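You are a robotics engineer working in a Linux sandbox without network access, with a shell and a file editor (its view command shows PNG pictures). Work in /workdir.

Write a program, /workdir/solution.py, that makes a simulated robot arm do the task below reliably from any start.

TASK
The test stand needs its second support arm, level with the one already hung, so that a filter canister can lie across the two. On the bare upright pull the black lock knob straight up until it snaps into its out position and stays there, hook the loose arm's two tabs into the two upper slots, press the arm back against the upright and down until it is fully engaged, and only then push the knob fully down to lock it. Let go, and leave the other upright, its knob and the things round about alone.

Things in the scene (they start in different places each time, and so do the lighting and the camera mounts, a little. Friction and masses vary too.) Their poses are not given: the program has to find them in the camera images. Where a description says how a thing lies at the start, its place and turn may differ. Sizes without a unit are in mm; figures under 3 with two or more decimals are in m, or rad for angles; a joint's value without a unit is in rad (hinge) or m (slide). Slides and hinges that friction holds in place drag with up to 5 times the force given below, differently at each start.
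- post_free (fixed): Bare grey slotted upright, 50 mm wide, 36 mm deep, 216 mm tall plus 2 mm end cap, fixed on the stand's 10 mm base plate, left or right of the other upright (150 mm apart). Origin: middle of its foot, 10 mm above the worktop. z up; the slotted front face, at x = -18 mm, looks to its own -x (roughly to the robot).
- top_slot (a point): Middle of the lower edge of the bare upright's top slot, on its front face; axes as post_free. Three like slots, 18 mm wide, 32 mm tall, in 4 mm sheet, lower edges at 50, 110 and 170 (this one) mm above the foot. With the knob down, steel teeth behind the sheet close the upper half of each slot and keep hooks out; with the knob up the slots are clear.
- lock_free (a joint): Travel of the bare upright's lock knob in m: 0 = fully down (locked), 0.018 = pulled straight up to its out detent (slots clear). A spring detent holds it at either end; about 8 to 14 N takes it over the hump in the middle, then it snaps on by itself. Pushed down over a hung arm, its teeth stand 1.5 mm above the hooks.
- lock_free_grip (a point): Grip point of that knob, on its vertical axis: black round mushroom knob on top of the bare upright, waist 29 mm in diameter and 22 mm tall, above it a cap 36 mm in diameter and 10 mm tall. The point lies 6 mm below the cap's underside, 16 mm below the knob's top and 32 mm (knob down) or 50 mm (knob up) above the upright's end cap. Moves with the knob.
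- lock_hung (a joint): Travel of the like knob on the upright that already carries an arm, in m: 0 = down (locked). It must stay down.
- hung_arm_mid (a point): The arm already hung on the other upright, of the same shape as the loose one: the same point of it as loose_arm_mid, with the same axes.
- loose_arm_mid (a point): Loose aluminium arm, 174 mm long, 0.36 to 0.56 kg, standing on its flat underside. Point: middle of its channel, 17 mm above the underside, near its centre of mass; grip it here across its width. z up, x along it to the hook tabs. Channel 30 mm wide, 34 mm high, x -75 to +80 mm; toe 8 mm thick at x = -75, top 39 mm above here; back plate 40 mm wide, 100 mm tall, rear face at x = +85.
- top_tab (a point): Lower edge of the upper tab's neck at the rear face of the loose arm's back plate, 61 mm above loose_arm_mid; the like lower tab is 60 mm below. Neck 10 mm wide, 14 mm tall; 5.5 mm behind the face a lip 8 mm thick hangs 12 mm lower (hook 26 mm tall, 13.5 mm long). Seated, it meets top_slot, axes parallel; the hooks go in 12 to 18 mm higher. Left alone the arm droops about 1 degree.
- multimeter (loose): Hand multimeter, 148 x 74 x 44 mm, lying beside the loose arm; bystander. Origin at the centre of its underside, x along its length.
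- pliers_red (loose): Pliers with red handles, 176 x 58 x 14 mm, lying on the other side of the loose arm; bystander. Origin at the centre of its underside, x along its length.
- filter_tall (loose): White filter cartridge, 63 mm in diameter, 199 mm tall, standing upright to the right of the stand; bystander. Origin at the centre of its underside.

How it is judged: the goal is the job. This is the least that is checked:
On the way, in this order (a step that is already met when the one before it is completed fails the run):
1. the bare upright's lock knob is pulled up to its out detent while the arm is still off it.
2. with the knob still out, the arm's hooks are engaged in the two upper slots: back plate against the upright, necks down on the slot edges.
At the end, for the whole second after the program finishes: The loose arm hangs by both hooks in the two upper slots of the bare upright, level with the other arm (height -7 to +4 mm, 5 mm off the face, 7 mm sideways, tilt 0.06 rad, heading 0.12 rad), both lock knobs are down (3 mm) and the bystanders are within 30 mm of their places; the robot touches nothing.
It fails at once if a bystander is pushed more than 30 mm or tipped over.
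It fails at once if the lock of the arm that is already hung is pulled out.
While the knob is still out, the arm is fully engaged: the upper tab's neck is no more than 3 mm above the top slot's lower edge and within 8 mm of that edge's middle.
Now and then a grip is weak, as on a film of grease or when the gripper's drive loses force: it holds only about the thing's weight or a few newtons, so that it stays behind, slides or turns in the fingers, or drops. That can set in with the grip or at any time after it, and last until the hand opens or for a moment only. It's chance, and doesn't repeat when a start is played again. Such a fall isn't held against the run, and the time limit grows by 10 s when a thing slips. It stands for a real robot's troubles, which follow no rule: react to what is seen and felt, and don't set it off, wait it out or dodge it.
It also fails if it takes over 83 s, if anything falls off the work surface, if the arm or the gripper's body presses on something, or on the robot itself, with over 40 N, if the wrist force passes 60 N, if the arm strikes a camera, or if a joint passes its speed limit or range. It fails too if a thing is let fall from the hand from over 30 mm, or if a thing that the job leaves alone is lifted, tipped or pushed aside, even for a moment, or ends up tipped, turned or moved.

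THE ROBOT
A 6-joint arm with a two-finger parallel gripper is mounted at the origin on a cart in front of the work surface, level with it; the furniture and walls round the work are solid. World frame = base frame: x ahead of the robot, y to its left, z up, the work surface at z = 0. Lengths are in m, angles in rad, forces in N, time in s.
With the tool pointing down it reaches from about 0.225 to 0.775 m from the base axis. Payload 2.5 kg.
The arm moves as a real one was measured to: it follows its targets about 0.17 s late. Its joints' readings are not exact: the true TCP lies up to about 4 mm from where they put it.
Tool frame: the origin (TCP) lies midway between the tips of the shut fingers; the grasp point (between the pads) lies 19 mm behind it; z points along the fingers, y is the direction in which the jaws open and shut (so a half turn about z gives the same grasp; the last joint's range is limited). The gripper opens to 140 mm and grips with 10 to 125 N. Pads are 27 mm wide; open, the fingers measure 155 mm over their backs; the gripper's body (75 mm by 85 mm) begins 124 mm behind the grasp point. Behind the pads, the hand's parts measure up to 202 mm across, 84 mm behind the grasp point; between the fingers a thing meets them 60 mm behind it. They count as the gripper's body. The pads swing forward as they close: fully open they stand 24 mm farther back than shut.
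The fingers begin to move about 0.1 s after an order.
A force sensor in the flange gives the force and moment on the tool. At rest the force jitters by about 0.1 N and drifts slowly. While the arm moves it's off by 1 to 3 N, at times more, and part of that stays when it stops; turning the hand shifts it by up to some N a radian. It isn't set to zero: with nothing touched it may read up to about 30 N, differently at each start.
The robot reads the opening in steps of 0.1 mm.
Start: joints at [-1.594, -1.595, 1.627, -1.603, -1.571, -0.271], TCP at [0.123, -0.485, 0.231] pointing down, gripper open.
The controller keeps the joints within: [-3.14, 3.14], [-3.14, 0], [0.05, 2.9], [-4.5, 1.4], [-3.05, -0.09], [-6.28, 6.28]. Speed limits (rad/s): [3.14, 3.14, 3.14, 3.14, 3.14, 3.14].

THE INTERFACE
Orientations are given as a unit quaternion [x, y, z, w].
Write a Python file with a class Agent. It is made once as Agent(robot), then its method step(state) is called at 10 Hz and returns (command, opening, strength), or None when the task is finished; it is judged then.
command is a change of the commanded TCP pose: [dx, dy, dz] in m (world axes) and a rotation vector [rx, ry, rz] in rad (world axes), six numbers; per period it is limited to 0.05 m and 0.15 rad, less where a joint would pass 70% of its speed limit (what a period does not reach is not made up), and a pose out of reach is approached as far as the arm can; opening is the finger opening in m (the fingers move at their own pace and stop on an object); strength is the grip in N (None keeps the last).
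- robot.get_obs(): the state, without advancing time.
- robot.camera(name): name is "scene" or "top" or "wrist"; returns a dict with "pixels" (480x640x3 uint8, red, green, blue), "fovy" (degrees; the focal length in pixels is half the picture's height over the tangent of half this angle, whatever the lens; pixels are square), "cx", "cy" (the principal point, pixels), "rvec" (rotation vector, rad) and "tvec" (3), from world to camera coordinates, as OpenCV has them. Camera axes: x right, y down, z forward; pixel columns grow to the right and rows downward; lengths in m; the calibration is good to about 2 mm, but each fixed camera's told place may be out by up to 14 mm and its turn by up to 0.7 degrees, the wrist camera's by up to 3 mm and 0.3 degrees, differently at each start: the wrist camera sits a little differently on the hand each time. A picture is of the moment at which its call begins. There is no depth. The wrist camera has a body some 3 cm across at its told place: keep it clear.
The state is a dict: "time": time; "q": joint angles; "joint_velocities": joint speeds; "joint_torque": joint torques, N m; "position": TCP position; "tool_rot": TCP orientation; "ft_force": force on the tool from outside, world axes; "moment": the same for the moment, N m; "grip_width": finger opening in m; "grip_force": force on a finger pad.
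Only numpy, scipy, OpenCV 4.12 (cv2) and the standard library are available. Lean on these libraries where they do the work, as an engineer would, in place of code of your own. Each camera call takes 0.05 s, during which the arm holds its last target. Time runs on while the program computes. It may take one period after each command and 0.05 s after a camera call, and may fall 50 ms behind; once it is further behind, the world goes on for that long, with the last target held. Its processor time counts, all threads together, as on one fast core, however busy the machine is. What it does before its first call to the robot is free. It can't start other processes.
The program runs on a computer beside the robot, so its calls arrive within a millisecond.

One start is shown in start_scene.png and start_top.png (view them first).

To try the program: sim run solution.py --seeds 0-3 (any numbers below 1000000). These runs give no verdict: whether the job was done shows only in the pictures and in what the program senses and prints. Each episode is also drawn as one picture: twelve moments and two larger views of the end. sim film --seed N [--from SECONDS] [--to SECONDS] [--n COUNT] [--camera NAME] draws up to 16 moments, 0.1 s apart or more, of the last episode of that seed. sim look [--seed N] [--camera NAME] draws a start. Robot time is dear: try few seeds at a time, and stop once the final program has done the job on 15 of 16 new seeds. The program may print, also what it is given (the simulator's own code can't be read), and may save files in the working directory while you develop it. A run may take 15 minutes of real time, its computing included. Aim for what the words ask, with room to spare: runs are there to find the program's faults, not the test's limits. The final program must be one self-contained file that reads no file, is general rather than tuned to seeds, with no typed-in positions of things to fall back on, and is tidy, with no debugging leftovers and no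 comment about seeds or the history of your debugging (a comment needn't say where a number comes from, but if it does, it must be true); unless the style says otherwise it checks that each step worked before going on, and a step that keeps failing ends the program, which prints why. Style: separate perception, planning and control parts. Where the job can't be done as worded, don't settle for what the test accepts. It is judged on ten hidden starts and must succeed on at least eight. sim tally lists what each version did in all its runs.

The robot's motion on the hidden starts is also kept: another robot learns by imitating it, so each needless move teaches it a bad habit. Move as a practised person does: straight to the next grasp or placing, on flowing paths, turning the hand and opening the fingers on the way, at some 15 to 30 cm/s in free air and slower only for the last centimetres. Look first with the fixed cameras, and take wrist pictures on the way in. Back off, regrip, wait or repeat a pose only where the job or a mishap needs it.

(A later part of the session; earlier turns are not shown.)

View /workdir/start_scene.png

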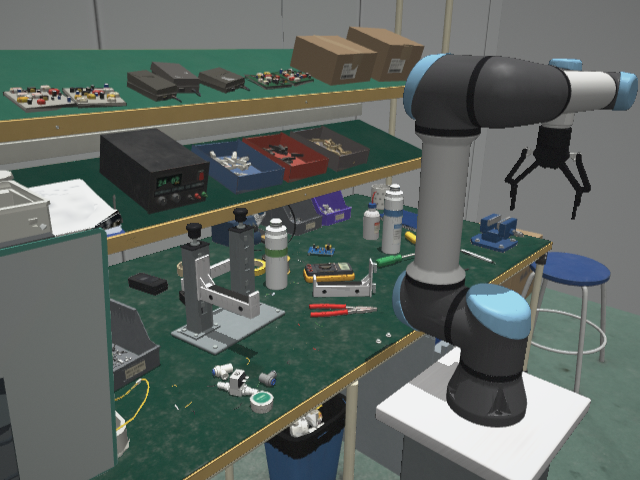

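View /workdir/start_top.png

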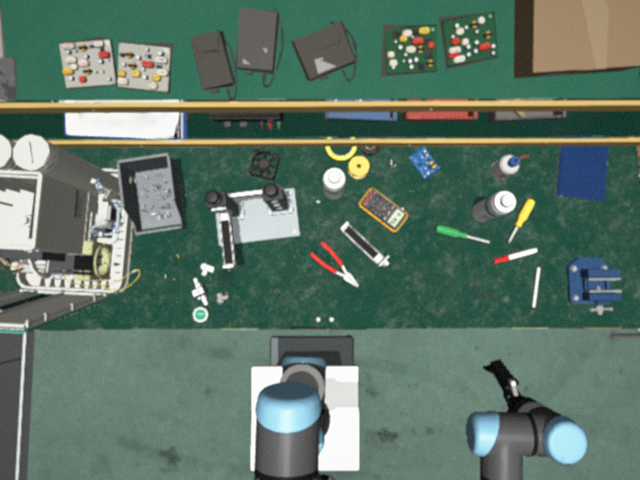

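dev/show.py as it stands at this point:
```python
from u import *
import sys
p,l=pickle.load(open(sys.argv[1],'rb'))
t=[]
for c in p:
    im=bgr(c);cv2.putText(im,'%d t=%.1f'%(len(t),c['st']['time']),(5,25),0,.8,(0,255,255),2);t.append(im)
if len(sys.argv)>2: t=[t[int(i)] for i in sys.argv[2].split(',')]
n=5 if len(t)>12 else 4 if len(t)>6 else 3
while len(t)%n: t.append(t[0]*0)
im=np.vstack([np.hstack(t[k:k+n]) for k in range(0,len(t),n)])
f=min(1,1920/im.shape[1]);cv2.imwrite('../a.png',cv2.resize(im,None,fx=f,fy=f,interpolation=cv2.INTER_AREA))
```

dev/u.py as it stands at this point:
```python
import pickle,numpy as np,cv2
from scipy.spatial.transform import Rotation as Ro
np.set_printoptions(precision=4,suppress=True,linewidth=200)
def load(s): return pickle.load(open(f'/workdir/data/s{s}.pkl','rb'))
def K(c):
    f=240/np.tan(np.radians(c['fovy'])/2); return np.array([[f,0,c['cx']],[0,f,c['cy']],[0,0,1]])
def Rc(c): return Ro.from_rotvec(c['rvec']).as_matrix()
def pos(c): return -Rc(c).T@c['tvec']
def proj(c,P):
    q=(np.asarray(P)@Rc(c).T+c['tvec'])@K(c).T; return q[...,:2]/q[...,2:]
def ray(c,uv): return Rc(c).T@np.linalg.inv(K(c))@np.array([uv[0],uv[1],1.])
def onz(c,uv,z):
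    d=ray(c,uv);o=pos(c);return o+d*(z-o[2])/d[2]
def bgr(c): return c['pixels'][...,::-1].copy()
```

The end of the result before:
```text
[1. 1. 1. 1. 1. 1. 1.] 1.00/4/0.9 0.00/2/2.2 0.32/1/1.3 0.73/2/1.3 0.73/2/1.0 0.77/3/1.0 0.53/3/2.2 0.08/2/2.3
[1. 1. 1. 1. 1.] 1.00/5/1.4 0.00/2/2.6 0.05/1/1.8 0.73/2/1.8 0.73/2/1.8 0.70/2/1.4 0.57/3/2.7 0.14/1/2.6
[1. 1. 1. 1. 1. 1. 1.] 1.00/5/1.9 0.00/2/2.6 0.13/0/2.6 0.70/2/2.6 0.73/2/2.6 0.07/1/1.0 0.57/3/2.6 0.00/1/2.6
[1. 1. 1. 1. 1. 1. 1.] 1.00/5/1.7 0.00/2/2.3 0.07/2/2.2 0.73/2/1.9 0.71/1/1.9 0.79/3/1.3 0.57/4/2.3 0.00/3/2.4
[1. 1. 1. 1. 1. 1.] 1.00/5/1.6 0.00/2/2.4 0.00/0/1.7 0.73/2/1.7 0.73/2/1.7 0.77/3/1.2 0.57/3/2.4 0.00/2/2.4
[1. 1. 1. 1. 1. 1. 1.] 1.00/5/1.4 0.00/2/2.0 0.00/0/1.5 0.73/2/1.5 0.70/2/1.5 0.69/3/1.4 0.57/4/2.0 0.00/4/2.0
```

```bash
cd /workdir; sim run dev/devrun.py --seeds 0-3 | grep -v 'see \[\|held 1.00\|knob supp'
```

```text
seed 0: ran (36.43 s, 0.47 s of it while the program computed)
  peaks (forces smoothed over 0.04 s; joint_speed as a share of its limit): {'wrist_N': 25.69, 'joint_speed': 0.55}
  printed:
      route clearance 25 len 0.57 (direct 0.45) dur 2.9
      gripped 1.00 [ 0.2  0.1 -0.8] w 25.5
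      route clearance 27 len 0.48 (direct 0.38) dur 2.5
      >>> inject drop 10.3083 [ 448.9 -140.3  109.7]
      10.5 held 0.08 shift 3.0 w 34.0 gf 0
      slip 25.0 [  0.1  -0.2 -25.5] [-0.  -0.2  0.1]
    10.5 s: the arm is slipping in the fingers
    11.1 s: the arm has left the fingers
      hangs? 0.00 [-1.  0.  0.] [0. 0. 0.]
      route clearance 65 len 0.26 (direct 0.26) dur 1.4
      fallen ['0.95', '0.66', '0.46', '0.49', '0.41']
      found [427.1 -91.1  18.5] [0. 1. 0.] -28.736771339590074
      route clearance 69 len 0.37 (direct 0.31) dur 3.3
      route clearance 28 len 0.46 (direct 0.12) dur 4.0
      route clearance 23 len 0.27 (direct 0.11) dur 3.6
      gripped 1.00 [ 0.   0.2 -1.1] w 25.4
      route clearance 40 len 0.30 (direct 0.24) dur 1.9
      in True [ 0.6  0.1 13.1] [-19.7  -0.4   4. ]
      down [-0.4  0.1 -0.9] [-19.8  -2.5  24.7]
      hangs? 1.00 [-1.1  0.   0.5] [-0.  -0.1  0.1]
      knob [ -0.    0.  275.6] [-5.   0.3 16.4]
      hangs? 1.00 [-0.7  0.2 -0.6] [-0.  -0.1 -0. ]
    /workdir/data/run_787859061721.pkl
seed 1: ran (21.46 s, 0.16 s of it while the program computed)
  peaks (forces smoothed over 0.04 s; joint_speed as a share of its limit): {'wrist_N': 26.13, 'joint_speed': 0.5}
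  printed:
      route clearance 29 len 0.52 (direct 0.43) dur 2.7
      gripped 1.00 [-0.  -2.4 -1.4] w 25.5
      route clearance 42 len 0.39 (direct 0.31) dur 2.2
      9.7 held 0.70 shift 1.9 w 29.0 gf 18
      slip 10.0 [  0.2  -2.4 -10.9] [ 0.1 -0.4  0.3]
      9.9 held 0.74 shift 1.9 w 27.9 gf 21
      slip 13.9 [  0.2  -2.5 -24.8] [ 0.1 -0.4  0.3]
    9.9 s: the arm is slipping in the fingers
      hangs? 0.00 [-1.  0. -0.] [0. 0. 0.]
      route clearance 172 len 0.05 (direct 0.05) dur 0.7
      gripped 1.00 [-0.  -2.4 -1.7] w 25.4
      route clearance 42 len 0.39 (direct 0.32) dur 2.2
      in True [ 0.2  0.1 13.7] [-12.1   0.1   2.6]
      down [-0.5 -0.  -0.9] [-20.7   1.2  24.5]
      hangs? 1.00 [-1.5 -0.3  0.9] [-0.  -0.2 -0. ]
      knob [ -0.   -0.1 276.2] [-5.8 -1.1 19.2]
      hangs? 1.00 [-0.6  0.6 -0.2] [ 0.  -0.1  0. ]
    /workdir/data/run_780774141893.pkl
seed 2: ran (26.12 s, 0.17 s of it while the program computed)
  peaks (forces smoothed over 0.04 s; joint_speed as a share of its limit): {'wrist_N': 28.02, 'joint_speed': 0.55}
  printed:
      route clearance 26 len 0.71 (direct 0.57) dur 3.4
      gripped 1.00 [ 0.1  0.1 -0.3] w 25.7
      route clearance 27 len 0.76 (direct 0.53) dur 3.4
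      >>> inject drop 11.425 [ 440.6 -197.2  206.5]
      11.6 held 0.00 shift 2.3 w 34.0 gf 0
      slip 23.8 [  0.2  -0.1 -23.8] [ 0.1 -0.2 -0.2]
    11.6 s: the arm is slipping in the fingers
      route clearance 24 len 0.21 (direct 0.20) dur 1.2
    12.2 s: the arm has left the fingers
      hangs? 0.00 [-1.  0.  0.] [0. 0. 0.]
      route clearance 93 len 0.17 (direct 0.16) dur 1.3
      gripped 0.00 [ 0.3  0.5 -0.8] w 26.0
    14.4 s: the arm does not sit properly in the fingers
      hangs? 0.00 [-1.  0.  0.] [0. 0. 0.]
      route clearance 91 len 0.01 (direct 0.01) dur 0.2
      gripped 1.00 [ 0.2  0.1 -0.9] w 25.6
      route clearance 29 len 0.52 (direct 0.36) dur 2.5
      in True [ 0.8  0.1 13.3] [-17.7  -1.4   3.4]
      down [-0.   0.  -0.9] [-17.   -4.5  20.6]
      hangs? 1.00 [-0.9 -0.   0.8] [ 0.  -0.2  0.1]
      knob [  0.   -0.1 277.2] [-5.2 -0.8 17.1]
      hangs? 1.00 [-1.   1.8 -0.3] [ 0.  -0.2  0. ]
    /workdir/data/run_785590851368.pkl
seed 3: ran (25.62 s, 0.17 s of it while the program computed)
  peaks (forces smoothed over 0.04 s; joint_speed as a share of its limit): {'wrist_N': 25.85, 'joint_speed': 0.55}
  printed:
      route clearance 26 len 0.47 (direct 0.38) dur 3.5
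      gripped 1.00 [ 0.  -0.5 -0.8] w 25.5
      route clearance 39 len 0.34 (direct 0.26) dur 3.6
      9.9 held 0.76 shift 2.3 w 22.9 gf 108
      slip 22.2 [ -0.1  -0.5 -19.3] [-0.1  2.   0.1]
    9.9 s: the arm is slipping in the fingers
    10.0 s: the arm has left the fingers
      hangs? 0.00 [-1. -0.  0.] [0. 0. 0.]
      route clearance 76 len 0.05 (direct 0.05) dur 0.7
      >>> inject drop 10.675 [ 428.7 -219.6   62. ]
      gripped 1.00 [ 0.3 -0.6 -1.4] w 25.4
      route clearance 39 len 0.33 (direct 0.26) dur 3.6
      12.2 held 0.67 shift 1.8 w 29.4 gf 11
      slip 10.0 [  0.2  -0.6 -11.2] [-0.1 -0.2  0.1]
      12.3 held 0.70 shift 1.6 w 27.2 gf 2
      slip 14.2 [  0.3  -0.6 -25.1] [-0.1  0.   0.1]
    12.3 s: the arm is slipping in the fingers
      hangs? 0.00 [-1. -0.  0.] [0. 0. 0.]
      route clearance 76 len 0.05 (direct 0.05) dur 0.7
      gripped 1.00 [ 0.1 -0.6 -1.5] w 25.4
      route clearance 39 len 0.33 (direct 0.26) dur 3.8
      15.9 held 0.91 shift 0.8 w 25.3 gf 108
      in True [ 0.8  0.1 13.1] [-20.8  -0.7   3.7]
      down [-0.3  0.  -0.9] [-20.1   1.6  24.9]
      hangs? 1.00 [-1.4  0.1  1. ] [-0.  -0.2  0.1]
      knob [ -0.1  -0.1 275.3] [-3.9  0.7 15.3]
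      hangs? 1.00 [-0.2  0.5 -0.1] [ 0.1 -0.1  0. ]
    /workdir/data/run_800128673377.pkl
seed 0 drawn, picture: /workdir/pics/film_48_0.png
seed 1 drawn, picture: /workdir/pics/film_48_1.png
seed 2 drawn, picture: /workdir/pics/film_48_2.png
seed 3 drawn, picture: /workdir/pics/film_48_3.png
4 run
```

```bash
cd /workdir; sim film --seed 0 --from 10.3 --to 27 --n 16; cd dev; python show.py ../data/run_785590851368.pkl 10,11,12,13,14,15,16,17; cp ../a.png ../b.png;  python show.py ../data/run_787859061721.pkl 11,12,13,14,15,16,17,18
```

View /workdir/b.png

View /workdir/a.png

```text
picture: /workdir/pics/part_0_0.png
```

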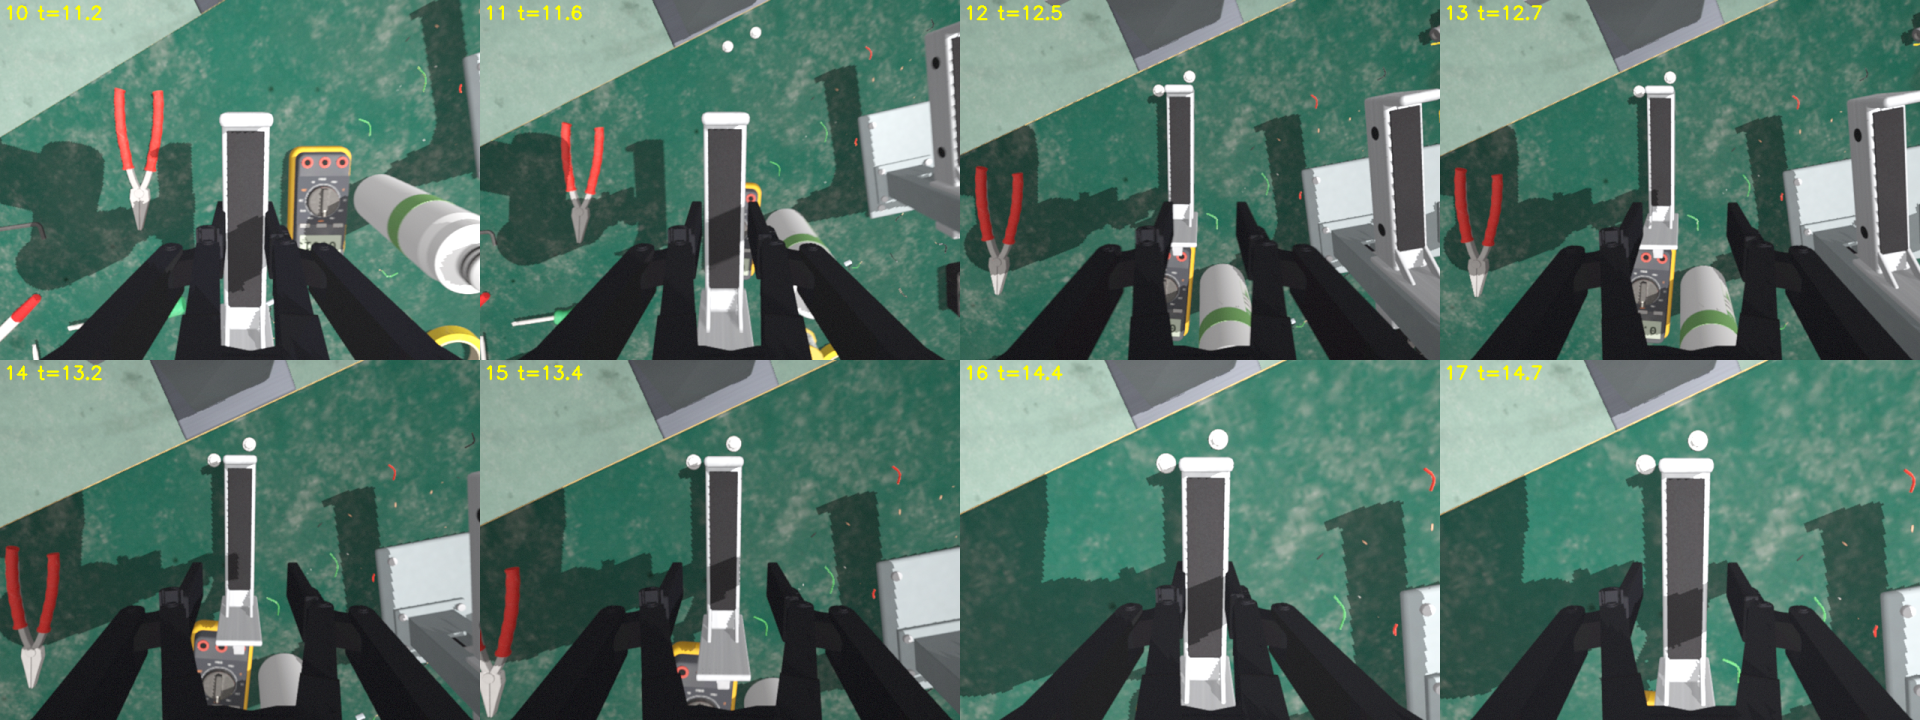

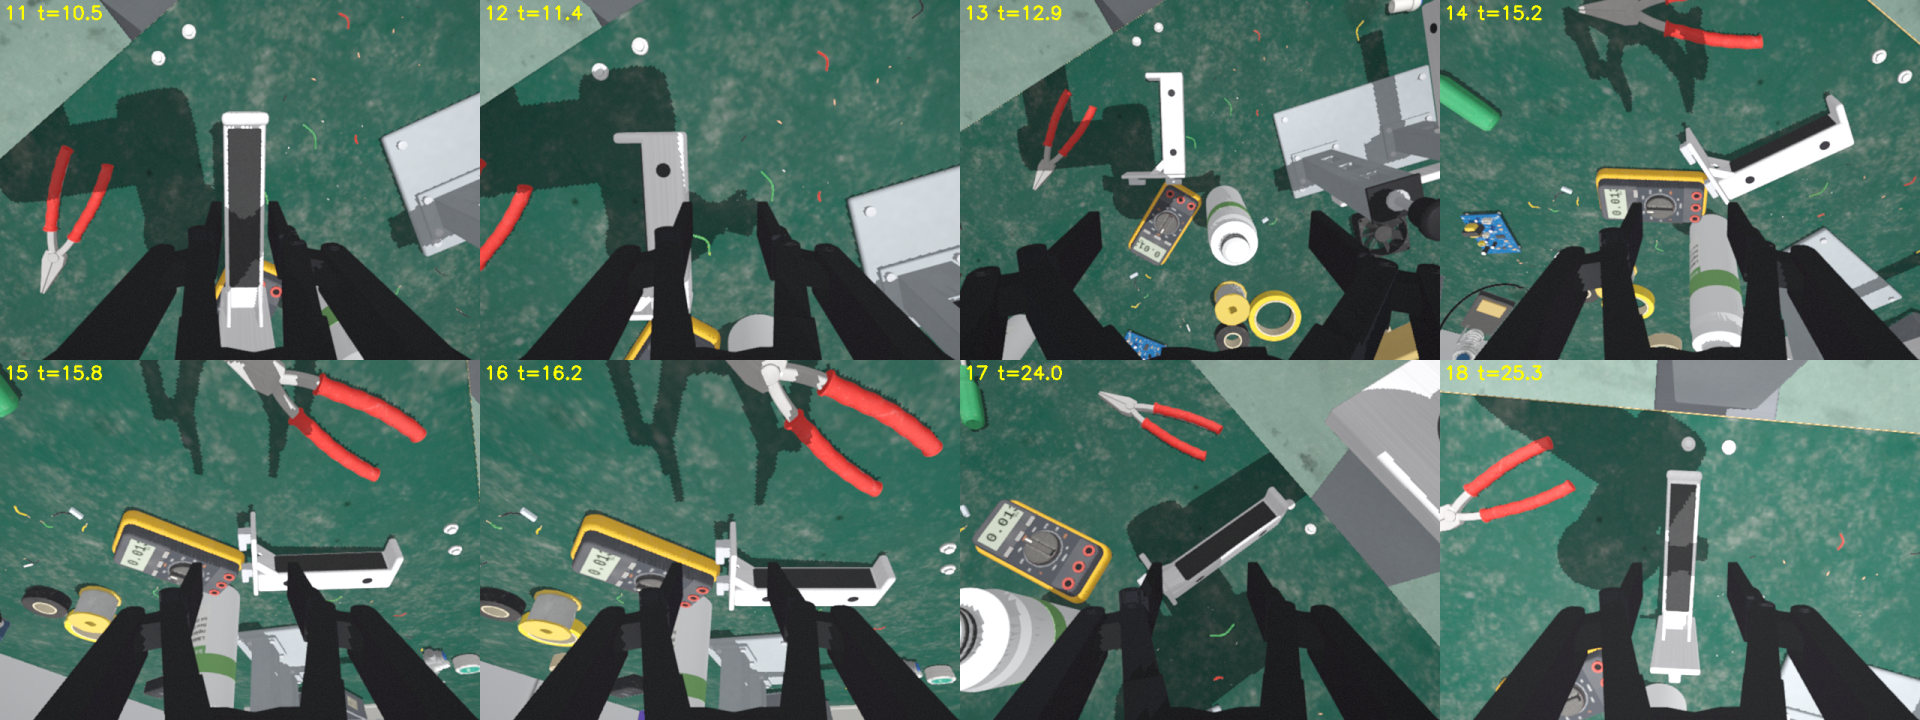

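View /workdir/pics/part_0_0.png

```bash
cd /workdir/dev; cat > lg.py <<'E'
from u import *
import sys
np.set_printoptions(precision=1)
p,l=pickle.load(open(sys.argv[1],'rb'))
for s in l:
    if float(sys.argv[2])<=s['time']<=float(sys.argv[3]): print('%.2f'%s['time'],s['position']*1000,(s['target']-s['position'])*1000,'F',s['ft_force']-s['zero'],'M',s['moment']*10,'w %.1f gf %.0f o %.0f'%(s['grip_width']*1000,s['grip_force'],s['opening']*1000),s['q'])
E
python lg.py ../data/run_780774141893.pkl 8.7 10.3; echo; python lg.py ../data/run_800128673377.pkl 8.9 10.1;echo; python lg.py ../data/run_800128673377.pkl 11.4 12.6; echo; python lg.py ../data/run_787859061721.pkl 16.3 26 | awk 'NR%2'
```

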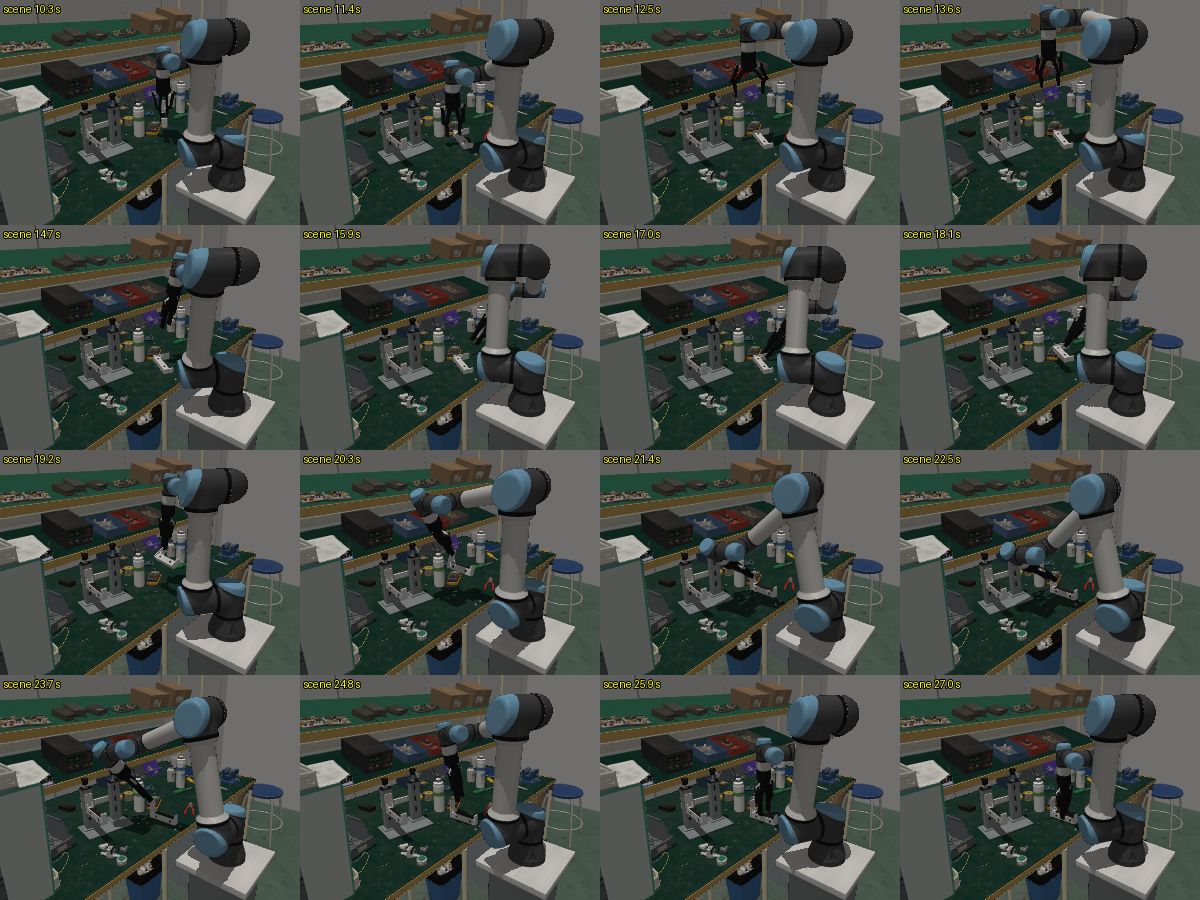

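```text
8.76 [ 473.7 -181.5   23.9] [ -0.1  -0.  -11.9] F [ 3.4 -3.5 -1.2] M [-0.1 -0.   0.7] w 62.0 gf 0 o 62 [-0.6 -1.4  2.  -2.2 -1.6  2.1]
8.86 [ 473.6 -181.5   16.7] [ 0.  -0.  -7.5] F [ 2.6 -4.3 -0.8] M [-0.2 -0.1  0.8] w 62.0 gf 0 o 62 [-0.6 -1.4  2.  -2.2 -1.6  2.1]
8.96 [ 473.6 -181.5   12. ] [ 0.  -0.  -2.9] F [-0.6  0.4 -0.9] M [-0.3 -0.2  0.8] w 62.0 gf 0 o 0 [-0.6 -1.4  2.  -2.2 -1.6  2.1]
9.06 [ 473.6 -181.5   10. ] [ 0.1 -0.  -0.9] F [ 0.4  0.  -0.5] M [-0.2 -0.3  0.8] w 39.7 gf 0 o 0 [-0.6 -1.4  2.  -2.2 -1.6  2.1]
9.16 [ 474.1 -181.9   10.1] [-0.5  0.4 -1. ] F [-3.1  1.6 15.1] M [ 6.5 11.5  0.9] w 25.5 gf 109 o 0 [-0.6 -1.4  2.  -2.2 -1.6  2.1]
9.26 [ 474.1 -181.9   10.1] [-0.5  0.4 -1. ] F [-4.   2.3 18.1] M [ 9.4 14.5  1. ] w 25.5 gf 109 o 0 [-0.6 -1.4  2.  -2.2 -1.6  2.1]
9.41 [ 473.9 -181.7    9.8] [-0.2  0.2  2.4] F [  3.   -1.7 -11.8] M [-1.6 -2.4  0.8] w 28.9 gf 26 o 0 [-0.6 -1.4  2.  -2.2 -1.6  2.1]
9.56 [ 473.5 -181.5   12. ] [ 0.2 -0.1  9.1] F [  3.2  -1.7 -13.1] M [-2.1 -1.   0.8] w 29.0 gf 22 o 0 [-0.6 -1.4  2.  -2.2 -1.6  2.1]
9.71 [ 473.5 -181.5   19.8] [ 0.2 -0.1 16.4] F [  2.9  -1.2 -13.5] M [-2.3 -1.   0.8] w 29.0 gf 18 o 0 [-0.6 -1.4  2.  -2.2 -1.6  2.1]
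9.86 [ 473.5 -181.4   33.6] [ 0.1  0.2 27. ] F [  2.7  -2.2 -14.8] M [-2.5 -1.   0.9] w 27.9 gf 21 o 0 [-0.6 -1.4  2.  -2.1 -1.6  2.1]
10.01 [ 474.  -181.6   53.7] [-0.5  0.4  7. ] F [  2.8  -1.1 -10.4] M [-0.2 -0.3  0.5] w 0.0 gf 0 o 62 [-0.6 -1.5  2.  -2.1 -1.6  2.1]
10.11 [ 473.9 -181.4   58.6] [-0.3  0.2  2.1] F [  2.2  -1.2 -10.4] M [-0.2 -0.3  0.9] w 22.3 gf 0 o 62 [-0.6 -1.5  2.  -2.1 -1.6  2.1]
10.21 [ 473.7 -181.3   60. ] [-0.1  0.1  0.6] F [  3.   -1.3 -11. ] M [-0.1 -0.2  0.9] w 47.4 gf 0 o 62 [-0.6 -1.5  2.  -2.1 -1.6  2.1]

8.97 [ 428.  -221.8   10.7] [ 0.1 -0.1 -1.2] F [ 0.7 -0.   0.2] M [ 0.2 -0.1 -0.2] w 62.0 gf 0 o 0 [-0.8 -1.5  2.1 -2.2 -1.6  5. ]
9.07 [ 428.1 -221.8    9.8] [ 0.  -0.  -0.4] F [ 0.5  0.4 -0.1] M [-0.1 -0.2 -0.1] w 39.7 gf 0 o 0 [-0.8 -1.5  2.1 -2.2 -1.6  5. ]
9.18 [ 428.6 -222.3   10.3] [-0.5  0.5 -0.9] F [-2.4  1.4 14.1] M [ 6.7  8.7 -0.2] w 25.5 gf 108 o 0 [-0.8 -1.5  2.1 -2.2 -1.6  5. ]
9.28 [ 428.6 -222.4   10.3] [-0.5  0.5 -0.9] F [-2.9  1.4 15.6] M [ 8.2 10.5 -0.2] w 25.5 gf 108 o 0 [-0.8 -1.5  2.1 -2.2 -1.6  5. ]
9.43 [ 428.5 -222.3   10.4] [-0.4  0.4  2.1] F [ 2.4 -2.4 -7.2] M [-3.8 -3.5  0. ] w 25.4 gf 108 o 0 [-0.8 -1.5  2.1 -2.2 -1.6  5. ]
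9.53 [ 427.7 -221.5   11.6] [ 0.4 -0.3  9.9] F [  1.6  -1.5 -15.6] M [ 0.6 -0.3  0. ] w 25.4 gf 108 o 0 [-0.8 -1.5  2.1 -2.2 -1.6  5. ]
9.62 [ 427.7 -221.5   17.8] [ 0.4 -0.4 18.7] F [  1.8  -1.1 -16.2] M [ 0.3 -0.5 -0. ] w 25.4 gf 108 o 0 [-0.8 -1.5  2.1 -2.2 -1.6  5. ]
9.72 [ 427.8 -221.6   29.4] [ 0.3 -0.2 25.6] F [  2.1  -1.6 -16.2] M [ 0.1 -0.6 -0.2] w 25.4 gf 108 o 0 [-0.8 -1.5  2.1 -2.1 -1.6  5. ]
9.88 [ 428.2 -221.7   49.6] [-0.2  1.9 18.4] F [  1.5  -2.  -11.9] M [-0.6  0.3 -0.1] w 22.9 gf 108 o 0 [-0.8 -1.5  2.  -2.1 -1.6  5. ]
10.03 [ 428.4 -220.6   63.4] [-0.1  0.9  1.6] F [-0.   0.8  5.1] M [-0.  -0.1 -0. ] w 0.0 gf 0 o 0 [-0.8 -1.5  2.  -2.  -1.6  5. ]

11.43 [ 431.3 -218.4   11.5] [ 0.1 -0.1 -1.3] F [-0.2 -0.1 -0.1] M [ 0.  -0.1 -0.1] w 62.0 gf 0 o 0 [-0.8 -1.5  2.1 -2.2 -1.6  5. ]
11.53 [ 431.3 -218.5   10.6] [ 0.  -0.  -0.4] F [-0.1 -0.1 -0.2] M [-0.  -0.2 -0. ] w 39.7 gf 0 o 0 [-0.8 -1.5  2.1 -2.2 -1.6  5. ]
11.62 [ 431.8 -219.    11.1] [-0.5  0.5 -0.9] F [-2.9  1.8 13.8] M [6.7 9.  0. ] w 25.4 gf 108 o 0 [-0.8 -1.5  2.1 -2.2 -1.6  5. ]
11.72 [ 431.8 -219.    11.1] [-0.5  0.5 -0.9] F [-3.   1.8 16.4] M [ 8.1 10.9  0. ] w 25.4 gf 108 o 0 [-0.8 -1.5  2.1 -2.2 -1.6  5. ]
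11.88 [ 431.5 -218.6   10.8] [-0.1  0.2  2.5] F [  2.4  -1.9 -11.4] M [-2.2 -2.2  0.1] w 29.3 gf 19 o 0 [-0.8 -1.5  2.1 -2.2 -1.6  5. ]
12.03 [ 431.3 -218.5   13.2] [ 0.1 -0.   9.1] F [  2.2  -2.1 -12. ] M [-2.9 -1.6 -0.1] w 29.5 gf 13 o 0 [-0.8 -1.5  2.1 -2.2 -1.6  5. ]
12.18 [ 431.3 -218.4   20.9] [ 0.1 -0.  16.3] F [  3.2  -2.1 -11.3] M [-3.1 -2.  -0.3] w 29.4 gf 11 o 0 [-0.8 -1.5  2.1 -2.2 -1.6  5. ]
12.32 [ 431.3 -218.4   34.6] [ 0.1  0.1 24.9] F [  2.7  -1.9 -10.5] M [-1.7 -0.9 -0.2] w 27.2 gf 2 o 0 [-0.8 -1.5  2.1 -2.1 -1.6  5. ]
12.47 [ 431.7 -218.7   53.1] [-0.4  0.4  6.4] F [ 1.4 -1.8 -9.7] M [-0.2 -0.1 -0.1] w 0.0 gf 0 o 62 [-0.8 -1.5  2.  -2.1 -1.6  5. ]
12.57 [ 431.6 -218.6   57.5] [-0.2  0.2  2. ] F [  2.6  -0.6 -10. ] M [ 0.2 -0.1  0. ] w 22.3 gf 0 o 62 [-0.8 -1.5  2.  -2.1 -1.6  5. ]

16.32 [ 464.4 -205.8   56.3] [  5.8   9.7 -14.3] F [0.  6.7 3.5] M [-10.2   6.5   0.1] w 62.0 gf 0 o 62 [-1.1 -1.4  2.  -1.8 -1.   0.8]
16.52 [ 471.1 -194.7   39.7] [  4.4   7.4 -10.8] F [0.4 7.2 3.3] M [-10.6   6.2  -0.3] w 62.0 gf 0 o 62 [-1.1 -1.3  2.  -1.8 -1.   0.9]
16.73 [ 476.2 -186.    27.1] [ 2.2  3.6 -5.4] F [0.5 7.8 2.2] M [-10.5   6.4  -0.1] w 62.0 gf 0 o 62 [-1.1 -1.3  2.  -1.9 -1.   0.9]
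16.93 [ 478.2 -182.7   22.3] [ 0.3  0.4 -0.6] F [ 0.6 -1.   0.4] M [-10.5   6.1  -0.4] w 62.0 gf 0 o 0 [-1.1 -1.3  2.  -1.9 -1.   0.9]
17.12 [ 478.4 -182.4   21.7] [ 0.   0.  -0.1] F [-0.5 -0.7  3.1] M [-8.8 -2.4 -1.2] w 15.7 gf 51 o 0 [-1.1 -1.3  2.  -1.9 -1.   0.9]
17.32 [ 478.8 -182.5   22. ] [-0.3  0.1 -0.3] F [-0.9 -0.6  4.6] M [-1.7 -2.1  1.9] w 12.5 gf 111 o 0 [-1.1 -1.3  2.  -1.9 -1.   0.9]
17.52 [ 478.2 -182.4   23.9] [ 0.2 -0.   9.8] F [  0.1   0.3 -10.7] M [-24.5  10.4   0. ] w 12.5 gf 110 o 0 [-1.1 -1.3  2.  -1.9 -1.   0.9]
17.73 [ 478.2 -182.5   41.4] [ 0.2  0.1 21.7] F [ -0.3   0.9 -10.1] M [-23.6   9.8  -0.1] w 12.5 gf 110 o 0 [-1.1 -1.4  2.  -1.8 -1.   0.9]
17.93 [ 478.4 -182.7   67.3] [ 0.1  0.3 19.3] F [ 0.8  0.7 -8.8] M [-23.1   9.5  -0.2] w 12.5 gf 110 o 0 [-1.1 -1.4  2.  -1.8 -1.   0.9]
18.12 [ 478.3 -182.7   91.1] [ 0.1  0.3 18.9] F [ 0.5  0.6 -9.9] M [-22.5   8.9  -0.1] w 12.5 gf 110 o 0 [-1.  -1.4  1.9 -1.7 -1.   0.9]
18.32 [ 478.3 -182.6  114.4] [ 0.2  0.2 19.1] F [ 1.1 -0.  -8.9] M [-21.2   7.5  -0.1] w 12.5 gf 110 o 0 [-1.  -1.5  1.9 -1.7 -1.   0.9]
18.52 [ 478.2 -182.5  137.7] [ 0.3  0.1 19.3] F [ 0.5  0.6 -9.5] M [-18.    5.2   0.1] w 12.5 gf 110 o 0 [-1.  -1.5  1.8 -1.7 -1.1  1. ]
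18.73 [ 478.2 -182.3  161. ] [ 0.3 -0.  19.3] F [  0.3   1.5 -10.9] M [-14.3   3.1   0.3] w 12.5 gf 110 o 0 [-0.9 -1.5  1.8 -1.7 -1.2  1. ]
18.93 [ 478.1 -182.3  184.4] [ 0.3 -0.1 19.4] F [  1.3   1.5 -11. ] M [-10.2   0.7   0.5] w 12.5 gf 110 o 0 [-0.8 -1.6  1.7 -1.7 -1.3  1.1]
19.12 [ 478.1 -182.1  207.8] [ 0.4  1.3 19.2] F [ -0.2   0.6 -11.1] M [-6.3 -1.2  0.7] w 12.5 gf 110 o 0 [-0.7 -1.6  1.7 -1.6 -1.4  1.1]
19.32 [ 478.3 -177.   229.8] [ 0.5 11.6 13.3] F [  0.3   0.3 -12.1] M [-3.  -2.7  0.8] w 12.5 gf 110 o 0 [-0.6 -1.6  1.6 -1.6 -1.5  1.2]
19.52 [ 478.7 -159.5  241.6] [ 0.6 17.4  3.3] F [  0.4   0.7 -12. ] M [ 2.9 -3.9  1. ] w 12.5 gf 109 o 0 [-0.5 -1.6  1.6 -1.7 -1.6  1.3]
19.73 [ 479.2 -136.8  243.7] [ 0.7 18.1  0.8] F [ -0.4   1.7 -12.5] M [ 7.9 -5.1  1. ] w 12.5 gf 109 o 0 [-0.4 -1.6  1.7 -1.7 -1.8  1.3]
19.93 [ 479.8 -113.8  241.8] [ 0.7 17.2 -4.5] F [ -0.5   1.2 -12.5] M [12.6 -5.3  1. ] w 12.5 gf 109 o 0 [-0.3 -1.6  1.7 -1.7 -1.9  1.4]
20.12 [480.3 -93.6 232. ] [  0.5  11.4 -12.6] F [ -0.3   1.2 -12.9] M [17.4 -5.5  1.1] w 12.5 gf 109 o 0 [-0.2 -1.6  1.7 -1.7 -2.   1.5]
20.32 [480.7 -81.9 213. ] [  0.2   3.8 -16.6] F [  0.1   2.  -14.3] M [22.2 -5.3  1.4] w 12.5 gf 109 o 0 [-0.1 -1.6  1.8 -1.8 -2.1  1.6]
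20.52 [480.9 -78.6 190.2] [ -0.    0.5 -17.3] F [ -0.6   0.2 -14.4] M [25.9 -4.8  1.5] w 12.5 gf 109 o 0 [ 0.  -1.5  1.9 -1.9 -2.2  1.6]
20.73 [481.  -78.  166.9] [ -0.1  -0.1 -17.4] F [ -1.2   1.3 -15.8] M [28.9 -4.   1.5] w 12.5 gf 109 o 0 [ 0.1 -1.5  1.9 -1.9 -2.3  1.7]
20.93 [481.  -77.9 143.7] [ -0.1  -0.2 -17.6] F [ -1.9   0.7 -16.7] M [31.2 -3.1  1.2] w 12.5 gf 109 o 0 [ 0.1 -1.4  2.  -2.  -2.4  1.7]
21.12 [481.  -77.8 120.1] [ -0.1  -0.3 -20.3] F [ -0.8   1.2 -14.8] M [31.2 -3.   1.3] w 12.5 gf 109 o 0 [ 0.1 -1.4  2.  -2.1 -2.4  1.7]
21.32 [480.8 -77.9  95.7] [  0.1  -0.2 -10.8] F [ -0.9   0.5 -16.3] M [33.  -3.   1.4] w 12.5 gf 109 o 0 [ 0.1 -1.4  2.  -2.2 -2.4  1.7]
21.52 [480.7 -77.9  83.9] [ 0.2 -0.2 -4.8] F [-0.8  0.9 -0.6] M [32.2 -3.1  1.5] w 12.5 gf 109 o 0 [ 0.1 -1.3  2.1 -2.2 -2.4  1.7]
21.73 [480.7 -77.9  78.2] [ 0.2 -0.2 -2.3] F [-0.2  0.1  0.1] M [31.9 -3.   1.4] w 12.5 gf 109 o 0 [ 0.1 -1.3  2.1 -2.2 -2.4  1.7]
21.93 [480.7 -77.9  74.8] [ 0.2 -0.2 -1.9] F [-0.3  0.3  0.9] M [31.6 -3.1  1.7] w 12.5 gf 109 o 0 [ 0.1 -1.3  2.1 -2.2 -2.4  1.7]
22.12 [481.  -78.2  72.5] [-0.1  0.1 -2.6] F [-2.5  2.4 12.5] M [ 5.3  2.8 -3.5] w 12.5 gf 109 o 0 [ 0.1 -1.3  2.1 -2.2 -2.4  1.7]
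22.32 [481.2 -78.4  72.5] [-0.4  0.3 -0. ] F [-1.2 -1.2  8.5] M [ 5.  -0.5 -0.5] w 12.5 gf 109 o 62 [ 0.1 -1.3  2.1 -2.2 -2.4  1.7]
22.52 [480.9 -77.9  72.5] [-0.   2.1  1.9] F [ 1.6 -0.6 -6.4] M [19.2  0.8  1.6] w 59.6 gf 0 o 62 [ 0.1 -1.3  2.1 -2.2 -2.4  1.7]
22.73 [480.7 -71.4  78. ] [-0.2 13.5 11.5] F [ 1.1 -2.3 -7.5] M [19.3  0.8  1.4] w 62.0 gf 0 o 62 [ 0.1 -1.3  2.1 -2.2 -2.4  1.7]
22.93 [480.7 -54.7  92. ] [-0.5 10.2  8.8] F [ 1.2 -0.8 -6.1] M [19.2  0.9  1.3] w 62.0 gf 0 o 62 [ 0.2 -1.3  2.  -2.1 -2.4  1.8]
23.12 [479.9 -42.8 102.1] [-1.6  6.9  7.1] F [ 0.7 -0.9 -6.2] M [19.3  0.6  1.3] w 62.0 gf 0 o 62 [ 0.2 -1.3  2.  -2.  -2.4  1.8]
23.32 [477.2 -34.7 110.7] [-4.8  4.4  7.5] F [ 1.7 -0.5 -7.1] M [19.1 -0.8  1.5] w 62.0 gf 0 o 62 [ 0.2 -1.3  1.9 -1.9 -2.4  1.9]
23.52 [470.3 -30.9 118.9] [-7.9 -0.   5.9] F [ 2.8 -0.1 -7.1] M [17.6 -3.2  1.6] w 62.0 gf 0 o 62 [ 0.1 -1.4  1.8 -1.8 -2.3  2. ]
23.73 [460.2 -32.7 124.8] [-8.2 -3.3  3.4] F [ 3.  -1.1 -5.6] M [15.5 -5.6  1.6] w 62.0 gf 0 o 62 [ 0.1 -1.4  1.8 -1.7 -2.2  2.1]
23.93 [449.6 -38.  128.1] [-7.7 -4.7  1.9] F [ 4.3 -1.8 -5.9] M [12.8 -7.2  1.5] w 62.0 gf 0 o 62 [-0.  -1.4  1.7 -1.6 -2.1  2.1]
24.18 [438.2 -45.4 130.1] [-6.1 -3.5  0.1] F [ 4.2 -1.8 -4.8] M [ 9.9 -8.3  1.2] w 62.0 gf 0 o 62 [-0.1 -1.4  1.7 -1.6 -2.   2.2]
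24.38 [429.6 -50.5 129.6] [-7.1 -4.5 -1. ] F [ 4.2 -1.9 -4.3] M [ 7.5 -8.5  1.3] w 62.0 gf 0 o 62 [-0.2 -1.5  1.8 -1.6 -1.9  2.3]
24.57 [420.1 -56.7 127.6] [-7.1 -4.7 -2.8] F [ 5.6 -3.  -4.1] M [ 5.2 -8.1  1.3] w 62.0 gf 0 o 62 [-0.3 -1.5  1.8 -1.7 -1.8  2.3]
24.77 [411.  -62.8 123.1] [-6.2 -4.2 -5.2] F [ 4.3 -3.7 -3.5] M [ 3.  -6.9  1. ] w 62.0 gf 0 o 62 [-0.4 -1.6  1.9 -1.7 -1.7  2.4]
24.98 [403.4 -67.9 115.5] [-4.6 -3.1 -7.5] F [ 4.8 -5.4 -3.5] M [ 1.3 -5.   0.9] w 62.0 gf 0 o 62 [-0.4 -1.7  2.  -1.8 -1.7  2.5]
25.18 [398.  -71.6 105.5] [-2.8 -1.9 -8.8] F [ 3.7 -6.1 -2.9] M [ 0.7 -3.3  0.7] w 62.0 gf 0 o 62 [-0.5 -1.7  2.1 -1.9 -1.6  2.5]
25.43 [394.5 -74.   92.5] [-0.6 -1.3 -7.9] F [ 4.2 -5.7 -3. ] M [ 0.5 -2.8  0.6] w 62.0 gf 0 o 62 [-0.5 -1.8  2.1 -1.9 -1.6  2.6]
25.62 [394.3 -75.6  77.7] [ -0.2  -0.5 -22.6] F [ 3.7 -6.5 -1.3] M [ 0.4 -2.4  0.6] w 62.0 gf 0 o 62 [-0.5 -1.8  2.2 -2.  -1.6  2.6]
25.88 [394.3 -76.2  44.7] [  0.1  -0.1 -14.2] F [ 3.8 -5.8 -2.4] M [ 0.3 -2.4  0.7] w 62.0 gf 0 o 62 [-0.5 -1.7  2.2 -2.1 -1.6  2.6]
```

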